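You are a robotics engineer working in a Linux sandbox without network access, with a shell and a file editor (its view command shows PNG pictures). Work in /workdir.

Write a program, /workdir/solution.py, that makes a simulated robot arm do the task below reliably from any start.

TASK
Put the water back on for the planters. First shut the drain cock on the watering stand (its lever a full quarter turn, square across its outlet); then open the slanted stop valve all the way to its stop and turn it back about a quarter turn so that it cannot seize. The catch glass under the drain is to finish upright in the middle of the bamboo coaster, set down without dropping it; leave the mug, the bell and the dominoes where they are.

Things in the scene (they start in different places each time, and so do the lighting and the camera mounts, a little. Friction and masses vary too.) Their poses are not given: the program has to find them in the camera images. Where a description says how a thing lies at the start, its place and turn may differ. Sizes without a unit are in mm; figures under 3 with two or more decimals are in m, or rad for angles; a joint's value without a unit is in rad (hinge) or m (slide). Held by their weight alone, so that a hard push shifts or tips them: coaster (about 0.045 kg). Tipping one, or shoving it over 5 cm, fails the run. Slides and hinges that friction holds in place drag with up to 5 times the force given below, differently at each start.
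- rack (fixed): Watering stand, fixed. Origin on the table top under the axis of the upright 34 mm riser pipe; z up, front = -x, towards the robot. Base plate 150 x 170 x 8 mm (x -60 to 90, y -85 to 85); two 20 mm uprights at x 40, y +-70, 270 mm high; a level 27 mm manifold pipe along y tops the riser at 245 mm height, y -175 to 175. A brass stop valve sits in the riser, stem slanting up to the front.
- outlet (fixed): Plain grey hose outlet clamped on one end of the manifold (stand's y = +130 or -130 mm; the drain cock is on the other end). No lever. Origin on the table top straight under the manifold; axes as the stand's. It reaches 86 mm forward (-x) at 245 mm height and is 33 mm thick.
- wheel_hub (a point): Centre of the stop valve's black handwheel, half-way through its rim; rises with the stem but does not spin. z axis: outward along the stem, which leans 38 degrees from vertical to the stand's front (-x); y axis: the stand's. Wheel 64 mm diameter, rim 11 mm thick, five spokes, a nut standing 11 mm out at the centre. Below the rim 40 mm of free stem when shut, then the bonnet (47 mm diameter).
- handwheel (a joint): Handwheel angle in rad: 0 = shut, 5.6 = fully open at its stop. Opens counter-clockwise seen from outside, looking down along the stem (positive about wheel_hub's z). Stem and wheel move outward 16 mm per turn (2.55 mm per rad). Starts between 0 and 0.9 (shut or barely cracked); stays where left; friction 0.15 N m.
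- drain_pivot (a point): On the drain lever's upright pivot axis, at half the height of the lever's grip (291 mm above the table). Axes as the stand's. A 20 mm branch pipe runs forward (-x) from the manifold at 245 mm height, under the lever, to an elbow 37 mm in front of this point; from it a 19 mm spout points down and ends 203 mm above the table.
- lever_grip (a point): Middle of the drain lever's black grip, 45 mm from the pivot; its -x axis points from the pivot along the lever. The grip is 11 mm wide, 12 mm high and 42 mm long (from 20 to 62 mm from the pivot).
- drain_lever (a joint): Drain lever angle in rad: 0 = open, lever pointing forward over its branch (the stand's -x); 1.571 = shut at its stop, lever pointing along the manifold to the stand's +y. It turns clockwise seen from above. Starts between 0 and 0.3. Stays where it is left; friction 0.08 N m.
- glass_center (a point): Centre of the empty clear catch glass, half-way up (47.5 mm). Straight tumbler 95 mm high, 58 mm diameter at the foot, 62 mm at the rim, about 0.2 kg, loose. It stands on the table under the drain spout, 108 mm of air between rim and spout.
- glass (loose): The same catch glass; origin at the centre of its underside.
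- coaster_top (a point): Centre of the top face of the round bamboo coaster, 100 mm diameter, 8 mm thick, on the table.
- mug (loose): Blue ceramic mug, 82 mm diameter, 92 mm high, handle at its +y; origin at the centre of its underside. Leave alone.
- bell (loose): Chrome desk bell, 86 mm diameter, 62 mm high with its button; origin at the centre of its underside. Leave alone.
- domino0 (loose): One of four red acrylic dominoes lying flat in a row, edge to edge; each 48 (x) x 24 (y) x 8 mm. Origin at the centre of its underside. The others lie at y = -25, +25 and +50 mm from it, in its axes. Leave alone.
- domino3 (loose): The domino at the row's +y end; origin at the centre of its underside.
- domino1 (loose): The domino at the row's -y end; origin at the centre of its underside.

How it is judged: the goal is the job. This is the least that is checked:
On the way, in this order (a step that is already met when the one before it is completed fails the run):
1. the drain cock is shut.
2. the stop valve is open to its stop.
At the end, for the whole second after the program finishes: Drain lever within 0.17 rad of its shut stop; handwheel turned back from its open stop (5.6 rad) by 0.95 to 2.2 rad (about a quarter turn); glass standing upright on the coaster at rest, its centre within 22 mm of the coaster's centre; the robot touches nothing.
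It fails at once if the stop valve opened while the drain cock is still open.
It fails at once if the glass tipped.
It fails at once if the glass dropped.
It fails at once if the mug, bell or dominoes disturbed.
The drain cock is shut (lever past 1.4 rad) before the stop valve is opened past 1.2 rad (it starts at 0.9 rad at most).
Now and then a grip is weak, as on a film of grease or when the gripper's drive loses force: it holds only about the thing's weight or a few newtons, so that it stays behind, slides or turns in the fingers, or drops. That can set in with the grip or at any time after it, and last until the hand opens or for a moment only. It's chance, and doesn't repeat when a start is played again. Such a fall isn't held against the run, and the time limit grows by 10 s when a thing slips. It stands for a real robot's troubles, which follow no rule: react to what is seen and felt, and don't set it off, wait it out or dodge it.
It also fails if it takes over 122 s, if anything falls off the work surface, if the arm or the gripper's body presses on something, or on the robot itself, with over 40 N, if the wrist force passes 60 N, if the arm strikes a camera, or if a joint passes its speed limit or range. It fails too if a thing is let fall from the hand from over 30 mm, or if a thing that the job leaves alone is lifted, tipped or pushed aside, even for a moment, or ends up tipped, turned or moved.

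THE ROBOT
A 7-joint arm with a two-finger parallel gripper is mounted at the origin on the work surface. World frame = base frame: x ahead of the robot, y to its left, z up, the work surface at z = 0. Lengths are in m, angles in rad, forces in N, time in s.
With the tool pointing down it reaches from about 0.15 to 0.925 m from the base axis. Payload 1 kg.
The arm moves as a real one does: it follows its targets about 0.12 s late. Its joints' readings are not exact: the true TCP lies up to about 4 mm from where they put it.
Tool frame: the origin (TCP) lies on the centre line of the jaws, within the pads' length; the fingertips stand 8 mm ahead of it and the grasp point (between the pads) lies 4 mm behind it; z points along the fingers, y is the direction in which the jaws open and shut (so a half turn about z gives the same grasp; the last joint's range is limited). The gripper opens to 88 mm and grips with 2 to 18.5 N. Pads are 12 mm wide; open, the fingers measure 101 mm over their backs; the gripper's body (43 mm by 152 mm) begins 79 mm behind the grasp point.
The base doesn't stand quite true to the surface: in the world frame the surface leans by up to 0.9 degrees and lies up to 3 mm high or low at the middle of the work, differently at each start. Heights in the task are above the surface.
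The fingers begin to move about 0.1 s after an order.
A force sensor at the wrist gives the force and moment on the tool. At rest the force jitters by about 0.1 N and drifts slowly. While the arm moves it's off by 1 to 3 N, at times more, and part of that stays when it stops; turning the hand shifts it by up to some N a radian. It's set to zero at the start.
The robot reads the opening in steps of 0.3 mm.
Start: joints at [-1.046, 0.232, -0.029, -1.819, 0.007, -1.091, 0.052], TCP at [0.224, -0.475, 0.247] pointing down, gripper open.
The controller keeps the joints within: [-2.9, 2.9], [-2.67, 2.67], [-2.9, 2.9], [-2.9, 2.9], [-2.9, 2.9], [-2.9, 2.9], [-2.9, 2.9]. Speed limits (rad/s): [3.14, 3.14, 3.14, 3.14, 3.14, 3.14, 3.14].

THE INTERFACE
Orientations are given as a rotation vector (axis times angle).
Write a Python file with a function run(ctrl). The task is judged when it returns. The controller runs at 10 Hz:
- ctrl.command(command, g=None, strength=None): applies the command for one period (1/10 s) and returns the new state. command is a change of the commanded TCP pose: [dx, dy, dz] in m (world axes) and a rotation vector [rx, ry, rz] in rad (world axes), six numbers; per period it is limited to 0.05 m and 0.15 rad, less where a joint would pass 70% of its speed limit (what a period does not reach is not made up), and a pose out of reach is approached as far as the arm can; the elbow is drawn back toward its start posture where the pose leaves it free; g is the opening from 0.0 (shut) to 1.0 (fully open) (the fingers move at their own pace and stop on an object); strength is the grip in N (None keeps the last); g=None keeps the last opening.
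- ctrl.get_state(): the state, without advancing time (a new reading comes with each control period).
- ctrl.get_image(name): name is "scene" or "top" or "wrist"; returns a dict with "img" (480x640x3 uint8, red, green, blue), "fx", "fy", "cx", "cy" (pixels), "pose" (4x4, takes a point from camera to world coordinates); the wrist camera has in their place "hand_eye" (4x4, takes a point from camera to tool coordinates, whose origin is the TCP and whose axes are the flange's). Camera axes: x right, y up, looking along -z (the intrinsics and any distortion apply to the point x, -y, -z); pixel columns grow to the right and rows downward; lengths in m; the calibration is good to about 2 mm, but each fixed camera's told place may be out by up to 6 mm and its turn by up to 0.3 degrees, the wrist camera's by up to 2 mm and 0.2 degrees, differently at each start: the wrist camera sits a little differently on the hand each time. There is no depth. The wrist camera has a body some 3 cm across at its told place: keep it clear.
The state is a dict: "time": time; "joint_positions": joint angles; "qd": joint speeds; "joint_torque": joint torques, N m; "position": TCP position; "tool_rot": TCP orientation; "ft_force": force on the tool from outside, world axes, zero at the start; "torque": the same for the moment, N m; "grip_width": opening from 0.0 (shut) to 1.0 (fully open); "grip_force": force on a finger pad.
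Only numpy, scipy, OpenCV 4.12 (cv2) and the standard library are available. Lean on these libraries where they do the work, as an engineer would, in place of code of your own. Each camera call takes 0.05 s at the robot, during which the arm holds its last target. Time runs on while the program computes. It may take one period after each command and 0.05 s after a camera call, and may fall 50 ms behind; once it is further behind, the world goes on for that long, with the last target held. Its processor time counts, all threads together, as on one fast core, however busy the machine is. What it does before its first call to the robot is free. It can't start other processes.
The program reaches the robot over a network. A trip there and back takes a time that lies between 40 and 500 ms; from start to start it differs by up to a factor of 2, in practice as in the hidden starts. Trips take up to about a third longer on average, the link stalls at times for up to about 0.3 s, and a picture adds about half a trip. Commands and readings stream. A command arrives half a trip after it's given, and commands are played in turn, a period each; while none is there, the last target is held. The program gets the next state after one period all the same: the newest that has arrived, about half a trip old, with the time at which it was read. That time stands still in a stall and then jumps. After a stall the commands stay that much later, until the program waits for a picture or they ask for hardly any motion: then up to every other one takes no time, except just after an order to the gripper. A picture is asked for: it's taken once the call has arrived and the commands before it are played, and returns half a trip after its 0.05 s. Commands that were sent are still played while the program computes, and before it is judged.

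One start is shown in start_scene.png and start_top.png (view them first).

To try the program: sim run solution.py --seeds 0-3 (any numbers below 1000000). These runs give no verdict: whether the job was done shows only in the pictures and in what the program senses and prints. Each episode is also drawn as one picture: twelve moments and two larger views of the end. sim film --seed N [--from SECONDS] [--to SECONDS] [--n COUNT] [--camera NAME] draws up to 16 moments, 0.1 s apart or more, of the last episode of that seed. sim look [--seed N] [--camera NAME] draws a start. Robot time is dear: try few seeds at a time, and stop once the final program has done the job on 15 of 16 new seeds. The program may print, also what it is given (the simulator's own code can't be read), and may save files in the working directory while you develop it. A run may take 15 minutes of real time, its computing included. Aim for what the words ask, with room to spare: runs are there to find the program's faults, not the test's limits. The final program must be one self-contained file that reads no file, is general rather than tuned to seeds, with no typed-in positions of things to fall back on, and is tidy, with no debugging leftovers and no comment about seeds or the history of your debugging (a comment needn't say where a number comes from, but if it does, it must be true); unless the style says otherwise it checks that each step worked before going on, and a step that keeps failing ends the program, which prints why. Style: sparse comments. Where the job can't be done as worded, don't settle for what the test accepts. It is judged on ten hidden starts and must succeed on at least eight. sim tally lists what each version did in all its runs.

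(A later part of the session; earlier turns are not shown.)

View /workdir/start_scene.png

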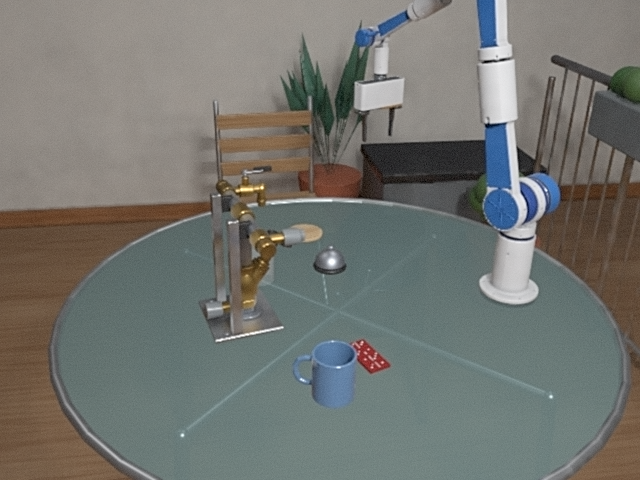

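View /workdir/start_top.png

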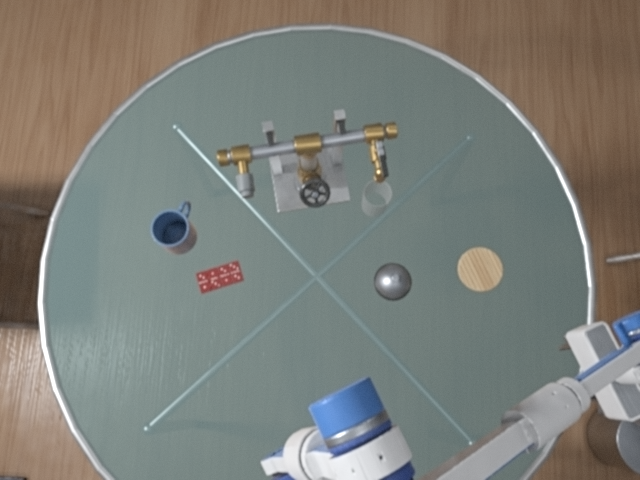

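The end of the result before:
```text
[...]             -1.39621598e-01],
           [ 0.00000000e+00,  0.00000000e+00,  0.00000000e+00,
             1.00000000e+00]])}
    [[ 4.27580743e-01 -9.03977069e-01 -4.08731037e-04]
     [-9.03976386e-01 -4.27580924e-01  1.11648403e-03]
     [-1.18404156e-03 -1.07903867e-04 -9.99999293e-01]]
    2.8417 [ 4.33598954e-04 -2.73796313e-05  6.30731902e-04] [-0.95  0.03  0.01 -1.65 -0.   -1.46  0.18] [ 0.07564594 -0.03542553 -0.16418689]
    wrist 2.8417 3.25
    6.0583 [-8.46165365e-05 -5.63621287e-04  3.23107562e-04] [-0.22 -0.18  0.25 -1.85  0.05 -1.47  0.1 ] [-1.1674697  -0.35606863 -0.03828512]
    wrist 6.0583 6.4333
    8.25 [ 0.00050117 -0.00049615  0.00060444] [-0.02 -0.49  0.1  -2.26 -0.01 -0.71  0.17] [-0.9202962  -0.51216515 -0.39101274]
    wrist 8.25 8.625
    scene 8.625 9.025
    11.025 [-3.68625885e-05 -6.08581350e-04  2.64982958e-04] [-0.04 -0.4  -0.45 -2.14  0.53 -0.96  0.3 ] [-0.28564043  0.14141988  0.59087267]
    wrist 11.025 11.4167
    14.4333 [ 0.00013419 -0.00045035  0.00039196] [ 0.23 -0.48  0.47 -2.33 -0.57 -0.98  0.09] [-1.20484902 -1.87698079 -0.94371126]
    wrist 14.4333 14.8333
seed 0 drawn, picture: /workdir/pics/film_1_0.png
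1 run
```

```bash
cd /workdir; python3 -c "
import cv2,numpy as np,pickle
log,ims=pickle.load(open('data/probe1.pkl','rb'))
I=[i[1]['img'][...,::-1] for i in ims]
print(len(I))
cv2.imwrite('t.png',np.vstack([np.hstack(I[:3]),np.hstack(I[3:6]),np.hstack(I[6:9])]))
"
```

View /workdir/t.png

View /workdir/pics/film_1_0.png

```text
9
```

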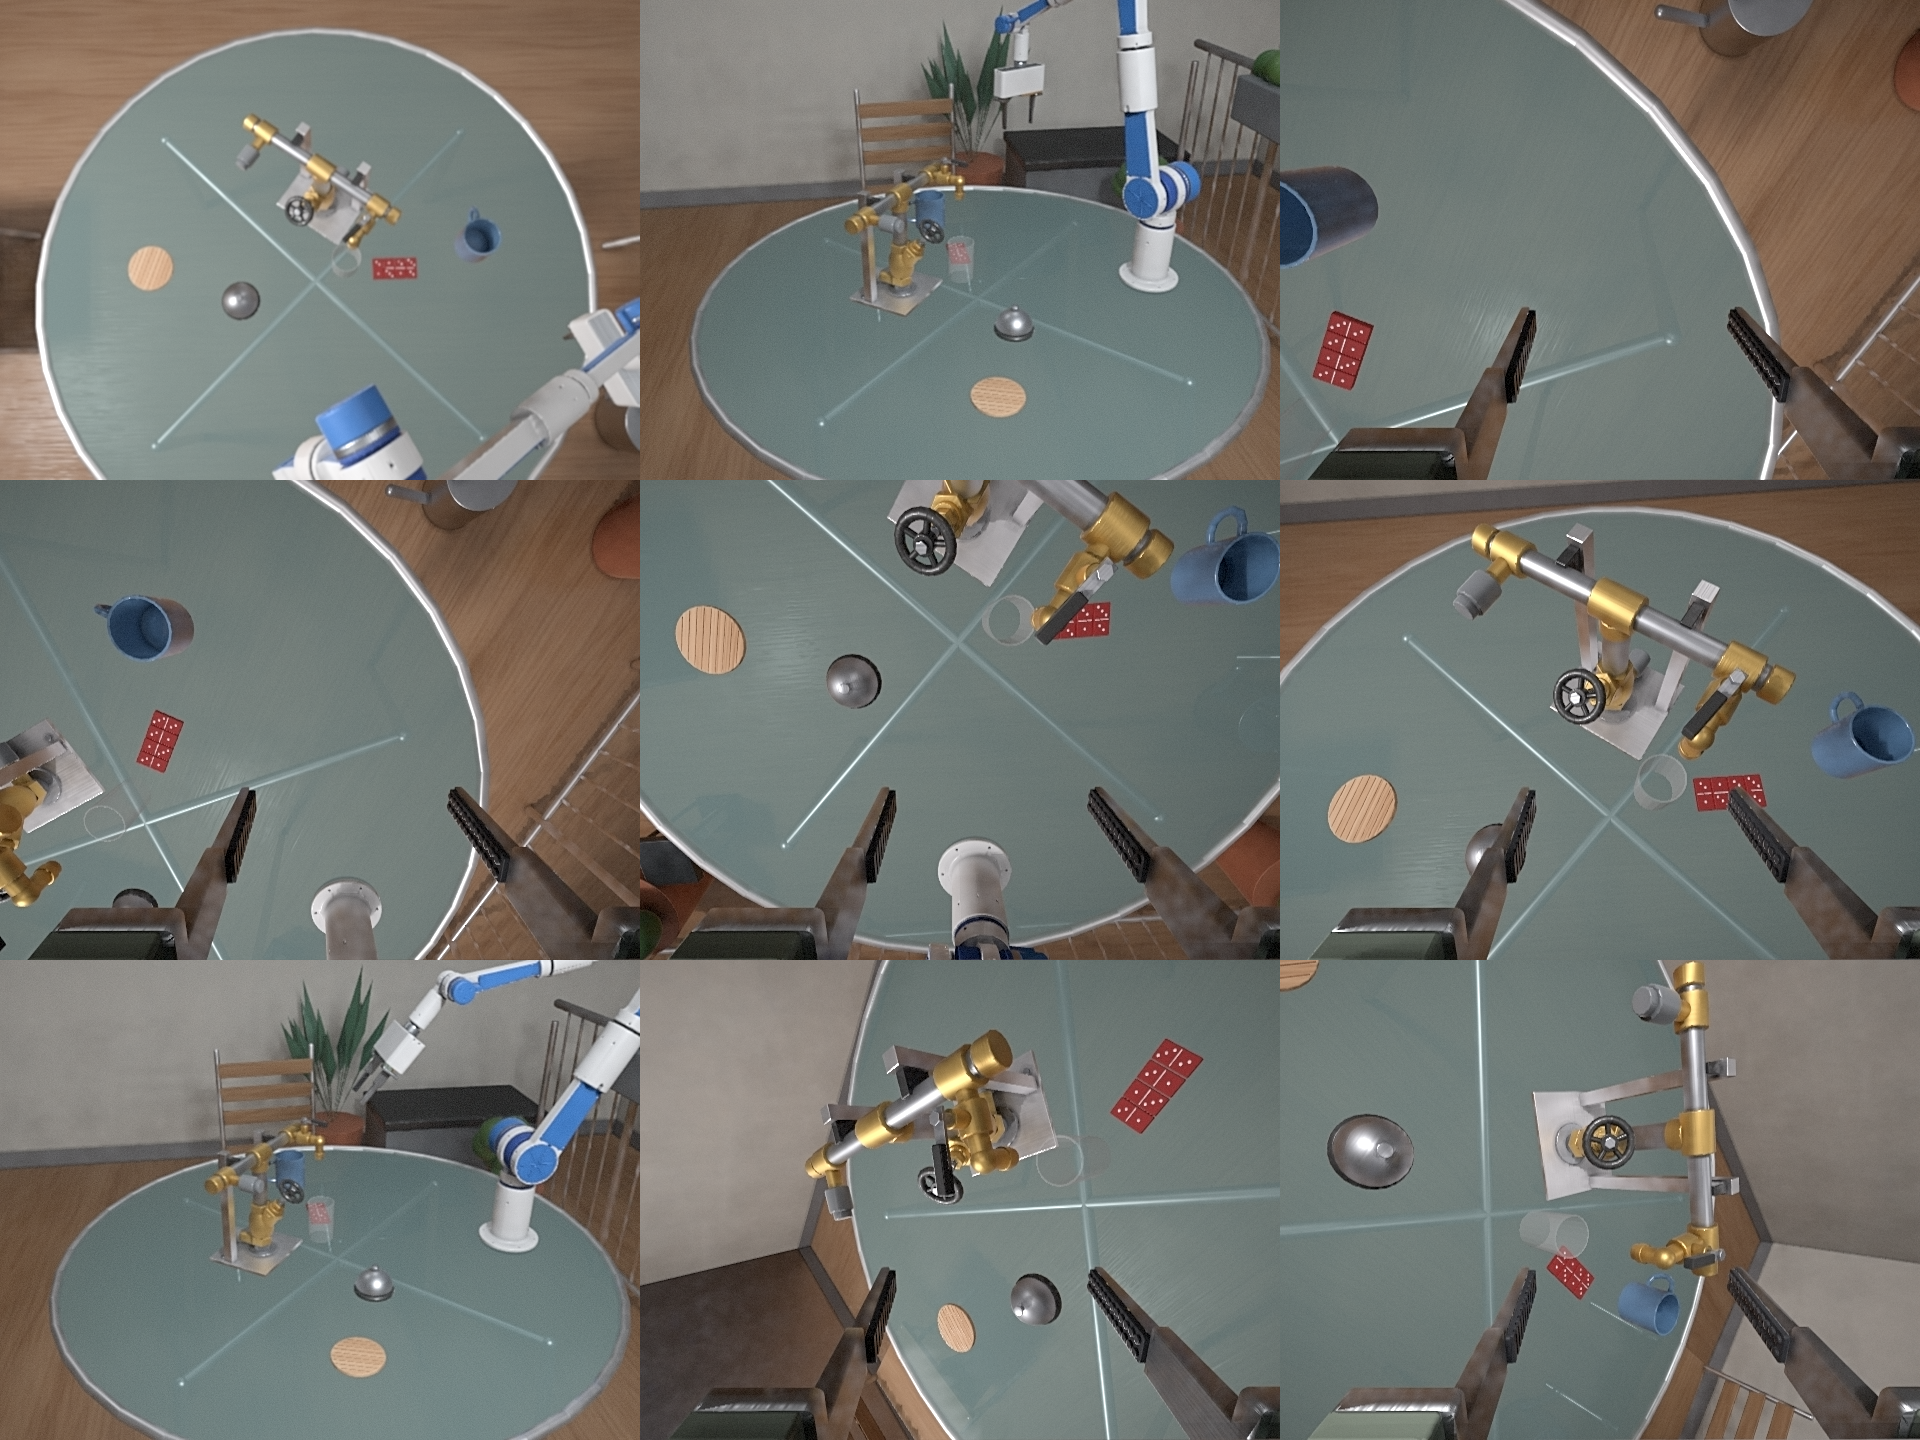

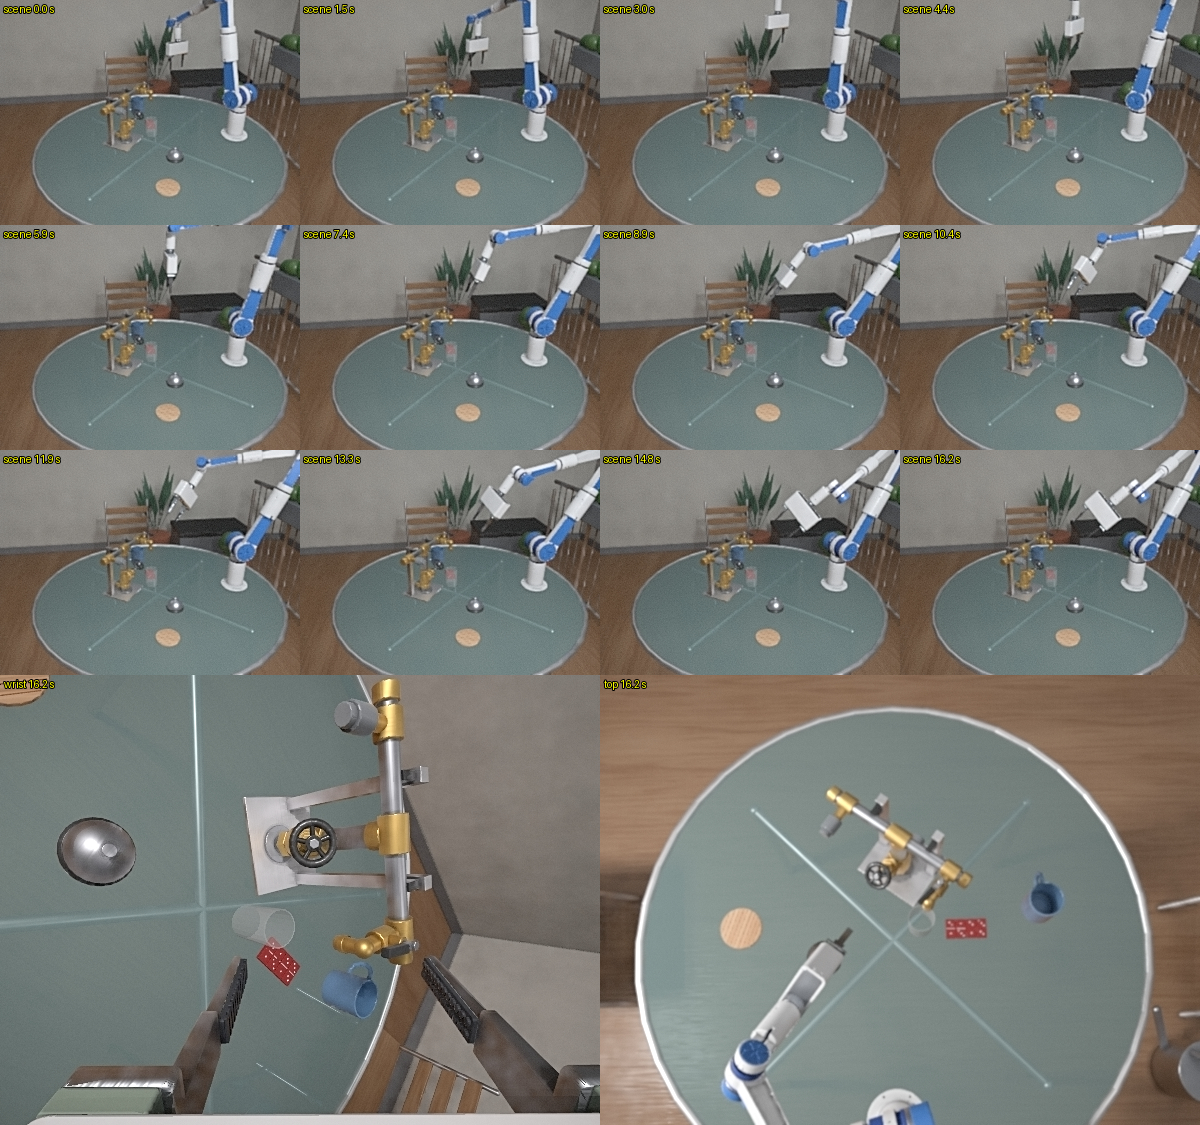

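```bash
cd /workdir; cat > dev/kin.py <<'E'
import numpy as np,pickle
from scipy.spatial.transform import Rotation as Rot
from scipy.optimize import least_squares
import itertools
log,ims=pickle.load(open('data/probe1.pkl','rb'))
Q=np.array([l[0]['joint_positions'] for l in log]);P=np.array([l[0]['position'] for l in log]);R=Rot.from_rotvec([l[0]['tool_rot'] for l in log])
best=[]
for sg in itertools.product([1,-1],repeat=7):
    r=Rot.identity(len(Q))
    for i in range(7):
        ax=np.array([0,0,1.]) if i%2==0 else np.array([0,1.,0])
        r=r*Rot.from_rotvec(np.outer(Q[:,i]*sg[i],ax))
    d=r.inv()*R; m=d.mean(); best.append(((d*m.inv()).magnitude().mean(),sg,m.as_rotvec()))
best.sort(key=lambda x:x[0]); print(best[:3])
sg=best[0][1]
r=Rot.identity(len(Q));A=[np.tile(np.array([[0,0,1.]]).T,(len(Q),1))];names=['b']
for i in range(7):
    ax=np.array([0,0,1.]) if i%2==0 else np.array([0,1.,0])
    r=r*Rot.from_rotvec(np.outer(Q[:,i]*sg[i],ax))
    M=r.as_matrix()
    if i in(1,3,5): A.append(M[:,:,2].reshape(-1,1));names.append(f'z{i}')
    if i in(2,3,0): A.append(M[:,:,0].reshape(-1,1));names.append(f'x{i}')
A=np.hstack(A);x=np.linalg.lstsq(A,P.ravel(),rcond=None)[0];print(dict(zip(names,x.round(4))),np.abs(A@x-P.ravel()).max())
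T=np.array([l[0]['time'] for l in log]);print(T[:40])
for l in log[:20]:print(l[0]['time'],(l[0]['position']-l[1]).round(4),l[0]['ft_force'].round(2),l[0]['torque'].round(3))
E
python3 dev/kin.py; python3 -c "
import cv2,numpy as np,pickle
log,ims=pickle.load(open('data/probe1.pkl','rb'))
I=[i[1]['img'][...,::-1] for i in ims]
f=lambda im,x,y:cv2.resize(im[y:y+300,x:x+320],None,fx=3,fy=3,interpolation=cv2.INTER_CUBIC)
cv2.imwrite('t.png',np.vstack([np.hstack([f(I[4],230,0),f(I[5],220,50)]),np.hstack([f(I[7],160,50),f(I[8],200,60)])]))
"
```

View /workdir/t.png

```text
[(np.float64(3.851103174284501e-16), (1, 1, 1, -1, 1, -1, 1), array([ 6.07344717e-17, -0.00000000e+00,  3.14159265e+00])), (np.float64(0.11626859009963422), (1, 1, 1, -1, 1, -1, -1), array([-4.84583948e-17, -6.36443473e-16, -2.83201831e+00])), (np.float64(0.2250937648747981), (1, -1, 1, 1, -1, -1, -1), array([ 3.01676751e+00, -2.49954673e-03, -5.20015017e-01]))]
{'b': np.float64(0.1956), 'x0': np.float64(0.1236), 'z1': np.float64(0.3762), 'x2': np.float64(0.013), 'z3': np.float64(0.3156), 'x3': np.float64(-0.0293), 'z5': np.float64(0.1533)} 0.039283463899320414
[1.1333 1.25   1.3583 1.45   1.5417 1.6333 1.7417 1.85   1.95   2.05
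 2.15   2.25   2.3333 2.4583 2.55   2.6583 2.75   2.8417 3.3583 3.45
 3.55   3.6583 3.7417 3.85   3.9583 4.0417 4.125  4.2583 4.3583 4.45
 4.5583 4.65   4.7417 4.85   4.9333 5.0417 5.15   5.2583 5.3417 5.45  ]
1.1333 [-0.0026 -0.0074 -0.0174] [ 0.06  0.07 -0.  ] [0.003 0.007 0.007]
1.25 [-0.0051 -0.0148 -0.0348] [-0.04  0.01 -0.09] [ 0.002  0.016 -0.004]
1.3583 [-0.0081 -0.021  -0.0509] [-0.24  0.53 -1.19] [-0.025  0.023  0.004]
1.45 [-0.0101 -0.0238 -0.0576] [-0.26 -0.83 -0.44] [-0.007  0.015  0.006]
1.5417 [-0.0099 -0.0256 -0.0588] [-0.32  0.71 -0.14] [-0.001 -0.01   0.005]
1.6333 [-0.0098 -0.0266 -0.0602] [0.15 0.06 0.88] [-0.003 -0.005 -0.009]
1.7417 [-0.01   -0.0266 -0.0608] [ 0.15  0.29 -0.02] [ 0.018  0.001 -0.004]
1.85 [-0.0098 -0.0262 -0.0599] [ 0.48 -0.05 -0.5 ] [0.    0.001 0.009]
1.95 [-0.0098 -0.0263 -0.0599] [ 1.    0.04 -0.46] [0.016 0.001 0.008]
2.05 [-0.0098 -0.0263 -0.0599] [0.92 0.16 0.  ] [ 0.006  0.003 -0.008]
2.15 [-0.0072 -0.0189 -0.0425] [-0.51  0.58 -0.55] [-0.003  0.013 -0.007]
2.25 [-0.0047 -0.0114 -0.0251] [0.29 0.03 0.53] [ 0.008  0.007 -0.003]
2.3333 [-0.0025 -0.0054 -0.0107] [0.29 1.32 0.38] [ 0.023  0.006 -0.   ]
2.4583 [-0.0004 -0.0013  0.0001] [0.02 0.2  0.08] [0.008 0.011 0.005]
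2.55 [-0.0002 -0.0003  0.0003] [-0.07 -0.03 -0.2 ] [-0.006  0.002  0.007]
2.6583 [0.0004 0.0003 0.0005] [ 0.07  0.07 -0.06] [0.009 0.017 0.011]
2.75 [0.0006 0.0003 0.0007] [-0.09  0.13 -0.24] [-0.002 -0.     0.004]
2.8417 [ 0.0004 -0.      0.0006] [ 0.08 -0.04 -0.16] [ 0.    -0.002  0.006]
3.3583 [-0.0063 -0.0205  0.0004] [ 0.02  0.02 -0.18] [ 0.005 -0.008 -0.005]
3.45 [-0.0128 -0.0405  0.0004] [ 0.1   0.06 -0.18] [ 0.004 -0.007  0.015]
```

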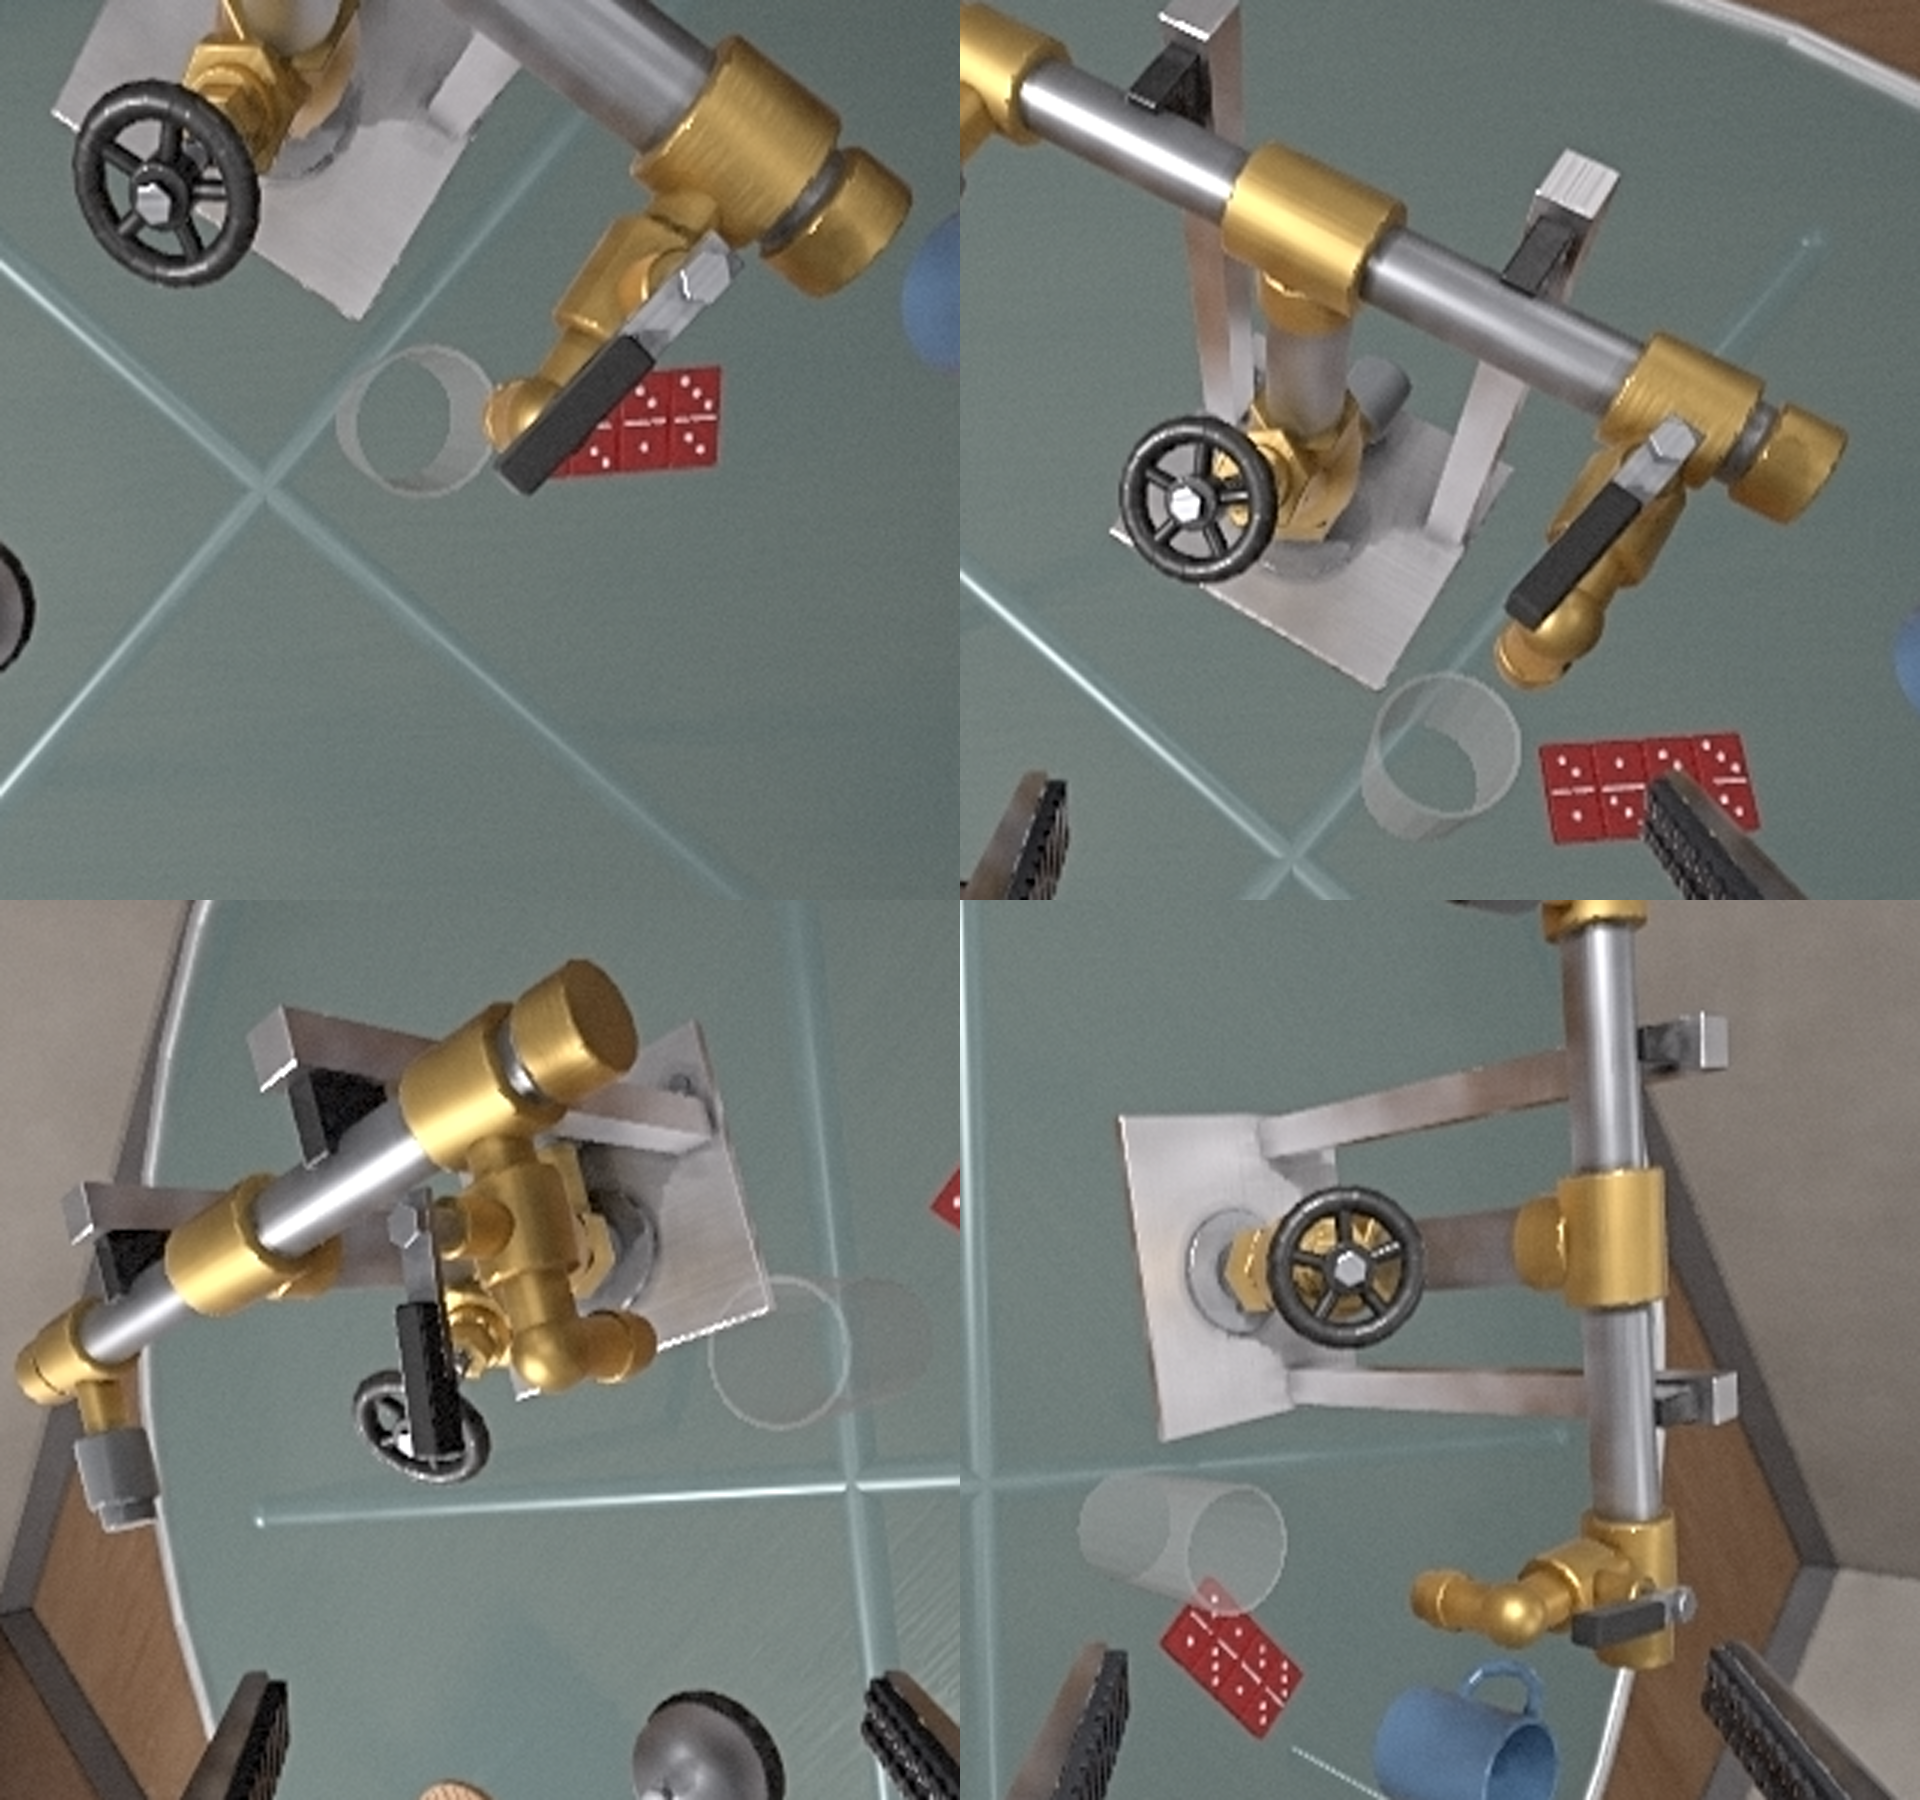

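```bash
cd /workdir; cat > dev/kin.py <<'E'
import numpy as np,pickle
from scipy.spatial.transform import Rotation as Rot
np.set_printoptions(precision=4,suppress=True,linewidth=150)
log,ims=pickle.load(open('data/probe1.pkl','rb'))
Q=np.array([l[0]['joint_positions'] for l in log]);P=np.array([l[0]['position'] for l in log])
sg=(1,1,1,-1,1,-1,1)
r=Rot.identity(len(Q));A=[np.tile(np.array([[0,0,1.]]).T,(len(Q),1))];names=['b']
for i in range(7):
    ax=np.array([0,0,1.]) if i%2==0 else np.array([0,1.,0])
    r=r*Rot.from_rotvec(np.outer(Q[:,i]*sg[i],ax))
    M=r.as_matrix()
    for k in ((0,1) if i%2==0 else (0,2)): A.append(M[:,:,k].reshape(-1,1));names.append('xyz'[k]+str(i))
A=np.hstack(A);x=np.linalg.lstsq(A,P.ravel(),rcond=None)[0];print(dict(zip(names,x.round(4).tolist())),np.abs(A@x-P.ravel()).max())
def cam(i):
    n,im,st=ims[i]
    if n=='wrist':
        T=np.eye(4);T[:3,:3]=Rot.from_rotvec(st['tool_rot']).as_matrix();T[:3,3]=st['position'];T=T@im['hand_eye']
    else:T=im['pose']
    return im,T
def tri(obs):
    A=np.zeros((3,3));b=np.zeros(3);L=[]
    for i,u,v in obs:
        im,T=cam(i);d=T[:3,:3]@[(u-im['cx'])/im['fx'],-(v-im['cy'])/im['fy'],-1];d/=np.linalg.norm(d);M=np.eye(3)-np.outer(d,d);A+=M;b+=M@T[:3,3];L.append((M,T[:3,3]))
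    x=np.linalg.solve(A,b);print(x,[round(1e3*np.linalg.norm(M@(x-o)),1) for M,o in L]);return x
def z(k,x,y):
    i,ox,oy,X,Y=[(4,230,0,0,0),(5,220,50,960,0),(7,160,50,0,900),(8,200,60,960,900)][k]
    return i,ox+(x-X+.5)/3-.5,oy+(y-Y+.5)/3-.5
nut=tri([z(0,152,203),z(1,1186,505),z(3,1349,1269)])
hub=tri([z(0,167,184),z(1,1199,498),z(2,421,1426),z(3,1346,1266)])
piv=tri([z(0,709,272),z(1,1675,440),z(2,405,1224),z(3,1686,1605)])
tee=tri([z(1,1313,232),z(2,228,1247),z(3,1613,1237)])
tee2=tri([z(0,740,143),z(1,1680,410),z(2,482,1085),z(3,1620,1590)])
elb=tri([z(0,531,413),z(1,1567,625),z(2,548,1353),z(3,1517,1620)])
rim=tri([z(0,425,420),z(1,1448,745),z(2,780,1353),z(3,1237,1550)])
y=tee-tee2;y[2]=0;print(np.linalg.norm(y));y/=np.linalg.norm(y);Rs=np.array([np.cross(y,[0,0,1]),y,[0,0,1]])
for n,p in dict(nut=nut,hub=hub,piv=piv,elb=elb,rim=rim).items():print(n,Rs@(p-[*tee[:2],0]))
E
python3 dev/kin.py
```

```text
{'b': 0.2298, 'x0': 0.0, 'y0': 0.0644, 'x1': 0.0, 'z1': 0.5207, 'x2': 0.0, 'y2': -0.0603, 'x3': 0.0, 'z3': 0.4585, 'x4': -0.0, 'y4': -0.0351, 'x5': 0.0, 'z5': 0.2787, 'x6': 0.0, 'y6': 0.0} 1.1102230246251565e-15
[0.5233 0.0363 0.1878] [np.float64(0.6), np.float64(0.6), np.float64(1.0)]
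[0.5296 0.0324 0.1803] [np.float64(1.2), np.float64(0.1), np.float64(1.4), np.float64(1.5)]
[ 0.481  -0.0962  0.296 ] [np.float64(0.8), np.float64(0.5), np.float64(1.6), np.float64(1.6)]
[ 0.5906 -0.0141  0.253 ] [np.float64(2.3), np.float64(5.0), np.float64(2.8)]
[ 0.5108 -0.1226  0.25  ] [np.float64(4.6), np.float64(4.0), np.float64(5.0), np.float64(12.1)]
[ 0.4498 -0.0719  0.2501] [np.float64(4.7), np.float64(3.1), np.float64(2.1), np.float64(2.7)]
[ 0.4474 -0.0614  0.0967] [np.float64(1.3), np.float64(1.0), np.float64(0.9), np.float64(1.0)]
0.13465330606181947
nut [-0.0841  0.0007  0.1878]
hub [-0.0767  0.0014  0.1803]
piv [-0.0397 -0.131   0.296 ]
elb [-0.0792 -0.1299  0.2501]
rim [-0.0873 -0.1229  0.0967]
```

```bash
cd /workdir; cat > dev/arm.py <<'E'
import numpy as np
from scipy.spatial.transform import Rotation as Rot
SG=(1,1,1,-1,1,-1,1)
OFF=np.array([[0,.0644,0],[0,0,.5207],[0,-.0603,0],[0,0,.4585],[0,-.0351,0],[0,0,.2787],[0,0,0]])
Q0=np.array([-1.046,0.232,-0.029,-1.819,0.007,-1.091,0.052])
LIM=np.array([2.9,2.67,2.9,2.9,2.9,2.9,2.9])
def fk(q):
    R=np.eye(3);p=np.array([0,0,.2298]);ax=[];o=[]
    for i in range(7):
        a=q[i]*SG[i];c,s=np.cos(a),np.sin(a)
        ax.append(R[:,2 if i%2==0 else 1]*SG[i]);o.append(p)
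        R=R@(np.array([[c,-s,0],[s,c,0],[0,0,1]]) if i%2==0 else np.array([[c,0,s],[0,1,0],[-s,0,c]]))
        p=p+R@OFF[i]
    ax=np.array(ax);o=np.array(o)
    return p,R@np.diag([-1,-1,1.]),np.vstack([np.cross(ax,p-o).T,ax.T]),o
def step(q,p,R,k,lam=0.02,n=4):
    for i in range(n):
        pp,RR,J,_=fk(q);e=np.r_[p-pp,Rot.from_matrix(R@RR.T).as_rotvec()]
        Ji=J.T@np.linalg.inv(J@J.T+lam**2*np.eye(6));dq=Ji@e
        if i==0: dq+=(np.eye(7)-np.linalg.pinv(J)@J)@(Q0-q)*k
        q=np.clip(q+dq,-LIM,LIM)
    return q
if __name__=='__main__':
    import pickle
    np.set_printoptions(precision=3,suppress=True,linewidth=150)
    log,ims=pickle.load(open('data/probe1.pkl','rb'))
    for k in (0,.01,.02,.05,.1,.2,.5):
        q=Q0.copy();E=[]
        for st,_,_ in log:
            q=step(q,st['position'],Rot.from_rotvec(st['tool_rot']).as_matrix(),k);E.append(q-st['joint_positions'])
        print(k,np.abs(E).max(0))
    for st,_,_ in log[::3]:
        q=st['joint_positions'];J=fk(q)[2];n=np.linalg.svd(J)[2][-1];n*=np.sign(n[2]);print(round(st['time'],2),q,round(n@(Q0-q),3),round(n@st['qd'],3))
E
python3 dev/arm.py; for s in $(seq 7 30); do sim look --seed $s --camera top >/dev/null; done; python3 -c "
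import cv2,numpy as np
I=[cv2.imread(f'pics/look_{i}.png')[50:380,80:560] for i in range(14,38)]
cv2.imwrite('t.png',np.vstack([np.hstack(I[i:i+4]) for i in range(0,24,4)]))
"
```

View /workdir/t.png

```text
0 [0.521 0.198 0.297 0.028 0.392 0.142 0.403]
0.01 [0.547 0.211 0.31  0.028 0.42  0.146 0.432]
0.02 [0.556 0.216 0.319 0.029 0.429 0.147 0.442]
0.05 [0.562 0.211 0.347 0.029 0.418 0.155 0.43 ]
0.1 [0.612 0.192 0.382 0.03  0.38  0.169 0.393]
0.2 [0.662 0.171 0.413 0.033 0.339 0.183 0.354]
0.5 [0.699 0.161 0.436 0.035 0.318 0.194 0.331]
1.13 [-1.045  0.231 -0.029 -1.82   0.008 -1.091  0.052] -0.0 -0.001
1.45 [-1.04   0.213 -0.028 -1.814  0.007 -1.119  0.062] 0.0 -0.005
1.74 [-1.014  0.146 -0.02  -1.779  0.003 -1.216  0.096] 0.004 -0.008
2.05 [-0.988  0.084 -0.007 -1.729  0.001 -1.329  0.136] 0.012 -0.015
2.33 [-0.964  0.037  0.007 -1.67   0.    -1.434  0.173] 0.023 -0.02
2.66 [-0.955  0.027  0.01  -1.655 -0.    -1.459  0.182] 0.029 -0.01
3.36 [-0.947  0.03   0.001 -1.653 -0.    -1.459  0.183] 0.041 -0.0
3.66 [-0.932  0.015  0.006 -1.669 -0.    -1.459  0.171] 0.047 -0.011
3.96 [-0.857 -0.063  0.052 -1.744  0.003 -1.46   0.133] 0.068 -0.049
4.26 [-0.771 -0.127  0.097 -1.801  0.012 -1.466  0.104] 0.098 -0.083
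4.56 [-0.676 -0.176  0.144 -1.843  0.025 -1.473  0.088] 0.135 -0.121
4.85 [-0.576 -0.206  0.191 -1.866  0.039 -1.477  0.081] 0.175 -0.154
5.15 [-0.467 -0.217  0.238 -1.874  0.051 -1.479  0.081] 0.223 -0.186
5.45 [-0.351 -0.21   0.285 -1.868  0.058 -1.477  0.086] 0.277 -0.215
5.75 [-0.264 -0.192  0.292 -1.854  0.054 -1.473  0.094] 0.338 -0.232
6.06 [-0.217 -0.183  0.251 -1.848  0.045 -1.472  0.104] 0.404 -0.196
6.75 [-0.167 -0.178  0.209 -1.844  0.037 -1.462  0.114] 0.472 -0.065
7.04 [-0.127 -0.26   0.168 -1.939  0.037 -1.287  0.112] 0.534 -0.157
7.35 [-0.082 -0.357  0.131 -2.061  0.032 -1.069  0.119] 0.588 -0.138
7.64 [-0.049 -0.447  0.111 -2.19   0.018 -0.84   0.137] 0.601 -0.115
7.94 [-0.031 -0.493  0.104 -2.263  0.003 -0.713  0.155] 0.595 -0.078
8.25 [-0.017 -0.493  0.096 -2.265 -0.008 -0.71   0.166] 0.617 -0.068
9.32 [-0.003 -0.493  0.086 -2.265 -0.017 -0.709  0.178] 0.641 0.003
9.62 [ 0.011 -0.486 -0.024 -2.241  0.084 -0.75   0.204] 0.708 -0.036
9.92 [ 0.019 -0.472 -0.161 -2.208  0.215 -0.803  0.238] 0.787 -0.01
10.23 [ 0.015 -0.447 -0.305 -2.176  0.357 -0.867  0.275] 0.862 0.03
10.53 [-0.005 -0.412 -0.435 -2.15   0.491 -0.935  0.311] 0.919 0.06
10.8 [-0.025 -0.402 -0.455 -2.144  0.525 -0.954  0.311] 0.915 0.092
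11.53 [-0.06  -0.395 -0.434 -2.144  0.542 -0.964  0.291] 0.874 0.003
11.82 [-0.061 -0.403 -0.401 -2.145  0.507 -0.96   0.278] 0.857 0.064
12.11 [-0.06  -0.44  -0.275 -2.16   0.382 -0.944  0.24 ] 0.794 0.031
12.43 [-0.044 -0.479 -0.121 -2.184  0.222 -0.928  0.201] 0.733 -0.023
12.73 [-0.019 -0.506  0.018 -2.21   0.075 -0.919  0.173] 0.692 -0.061
13.0 [ 0.01  -0.521  0.136 -2.235 -0.057 -0.917  0.152] 0.666 -0.089
13.32 [ 0.054 -0.527  0.27  -2.266 -0.213 -0.922  0.128] 0.644 -0.118
13.62 [ 0.103 -0.523  0.387 -2.297 -0.361 -0.937  0.103] 0.629 -0.146
13.92 [ 0.16  -0.503  0.489 -2.328 -0.507 -0.961  0.07 ] 0.619 -0.161
14.22 [ 0.204 -0.489  0.492 -2.334 -0.556 -0.977  0.078] 0.66 -0.185
```

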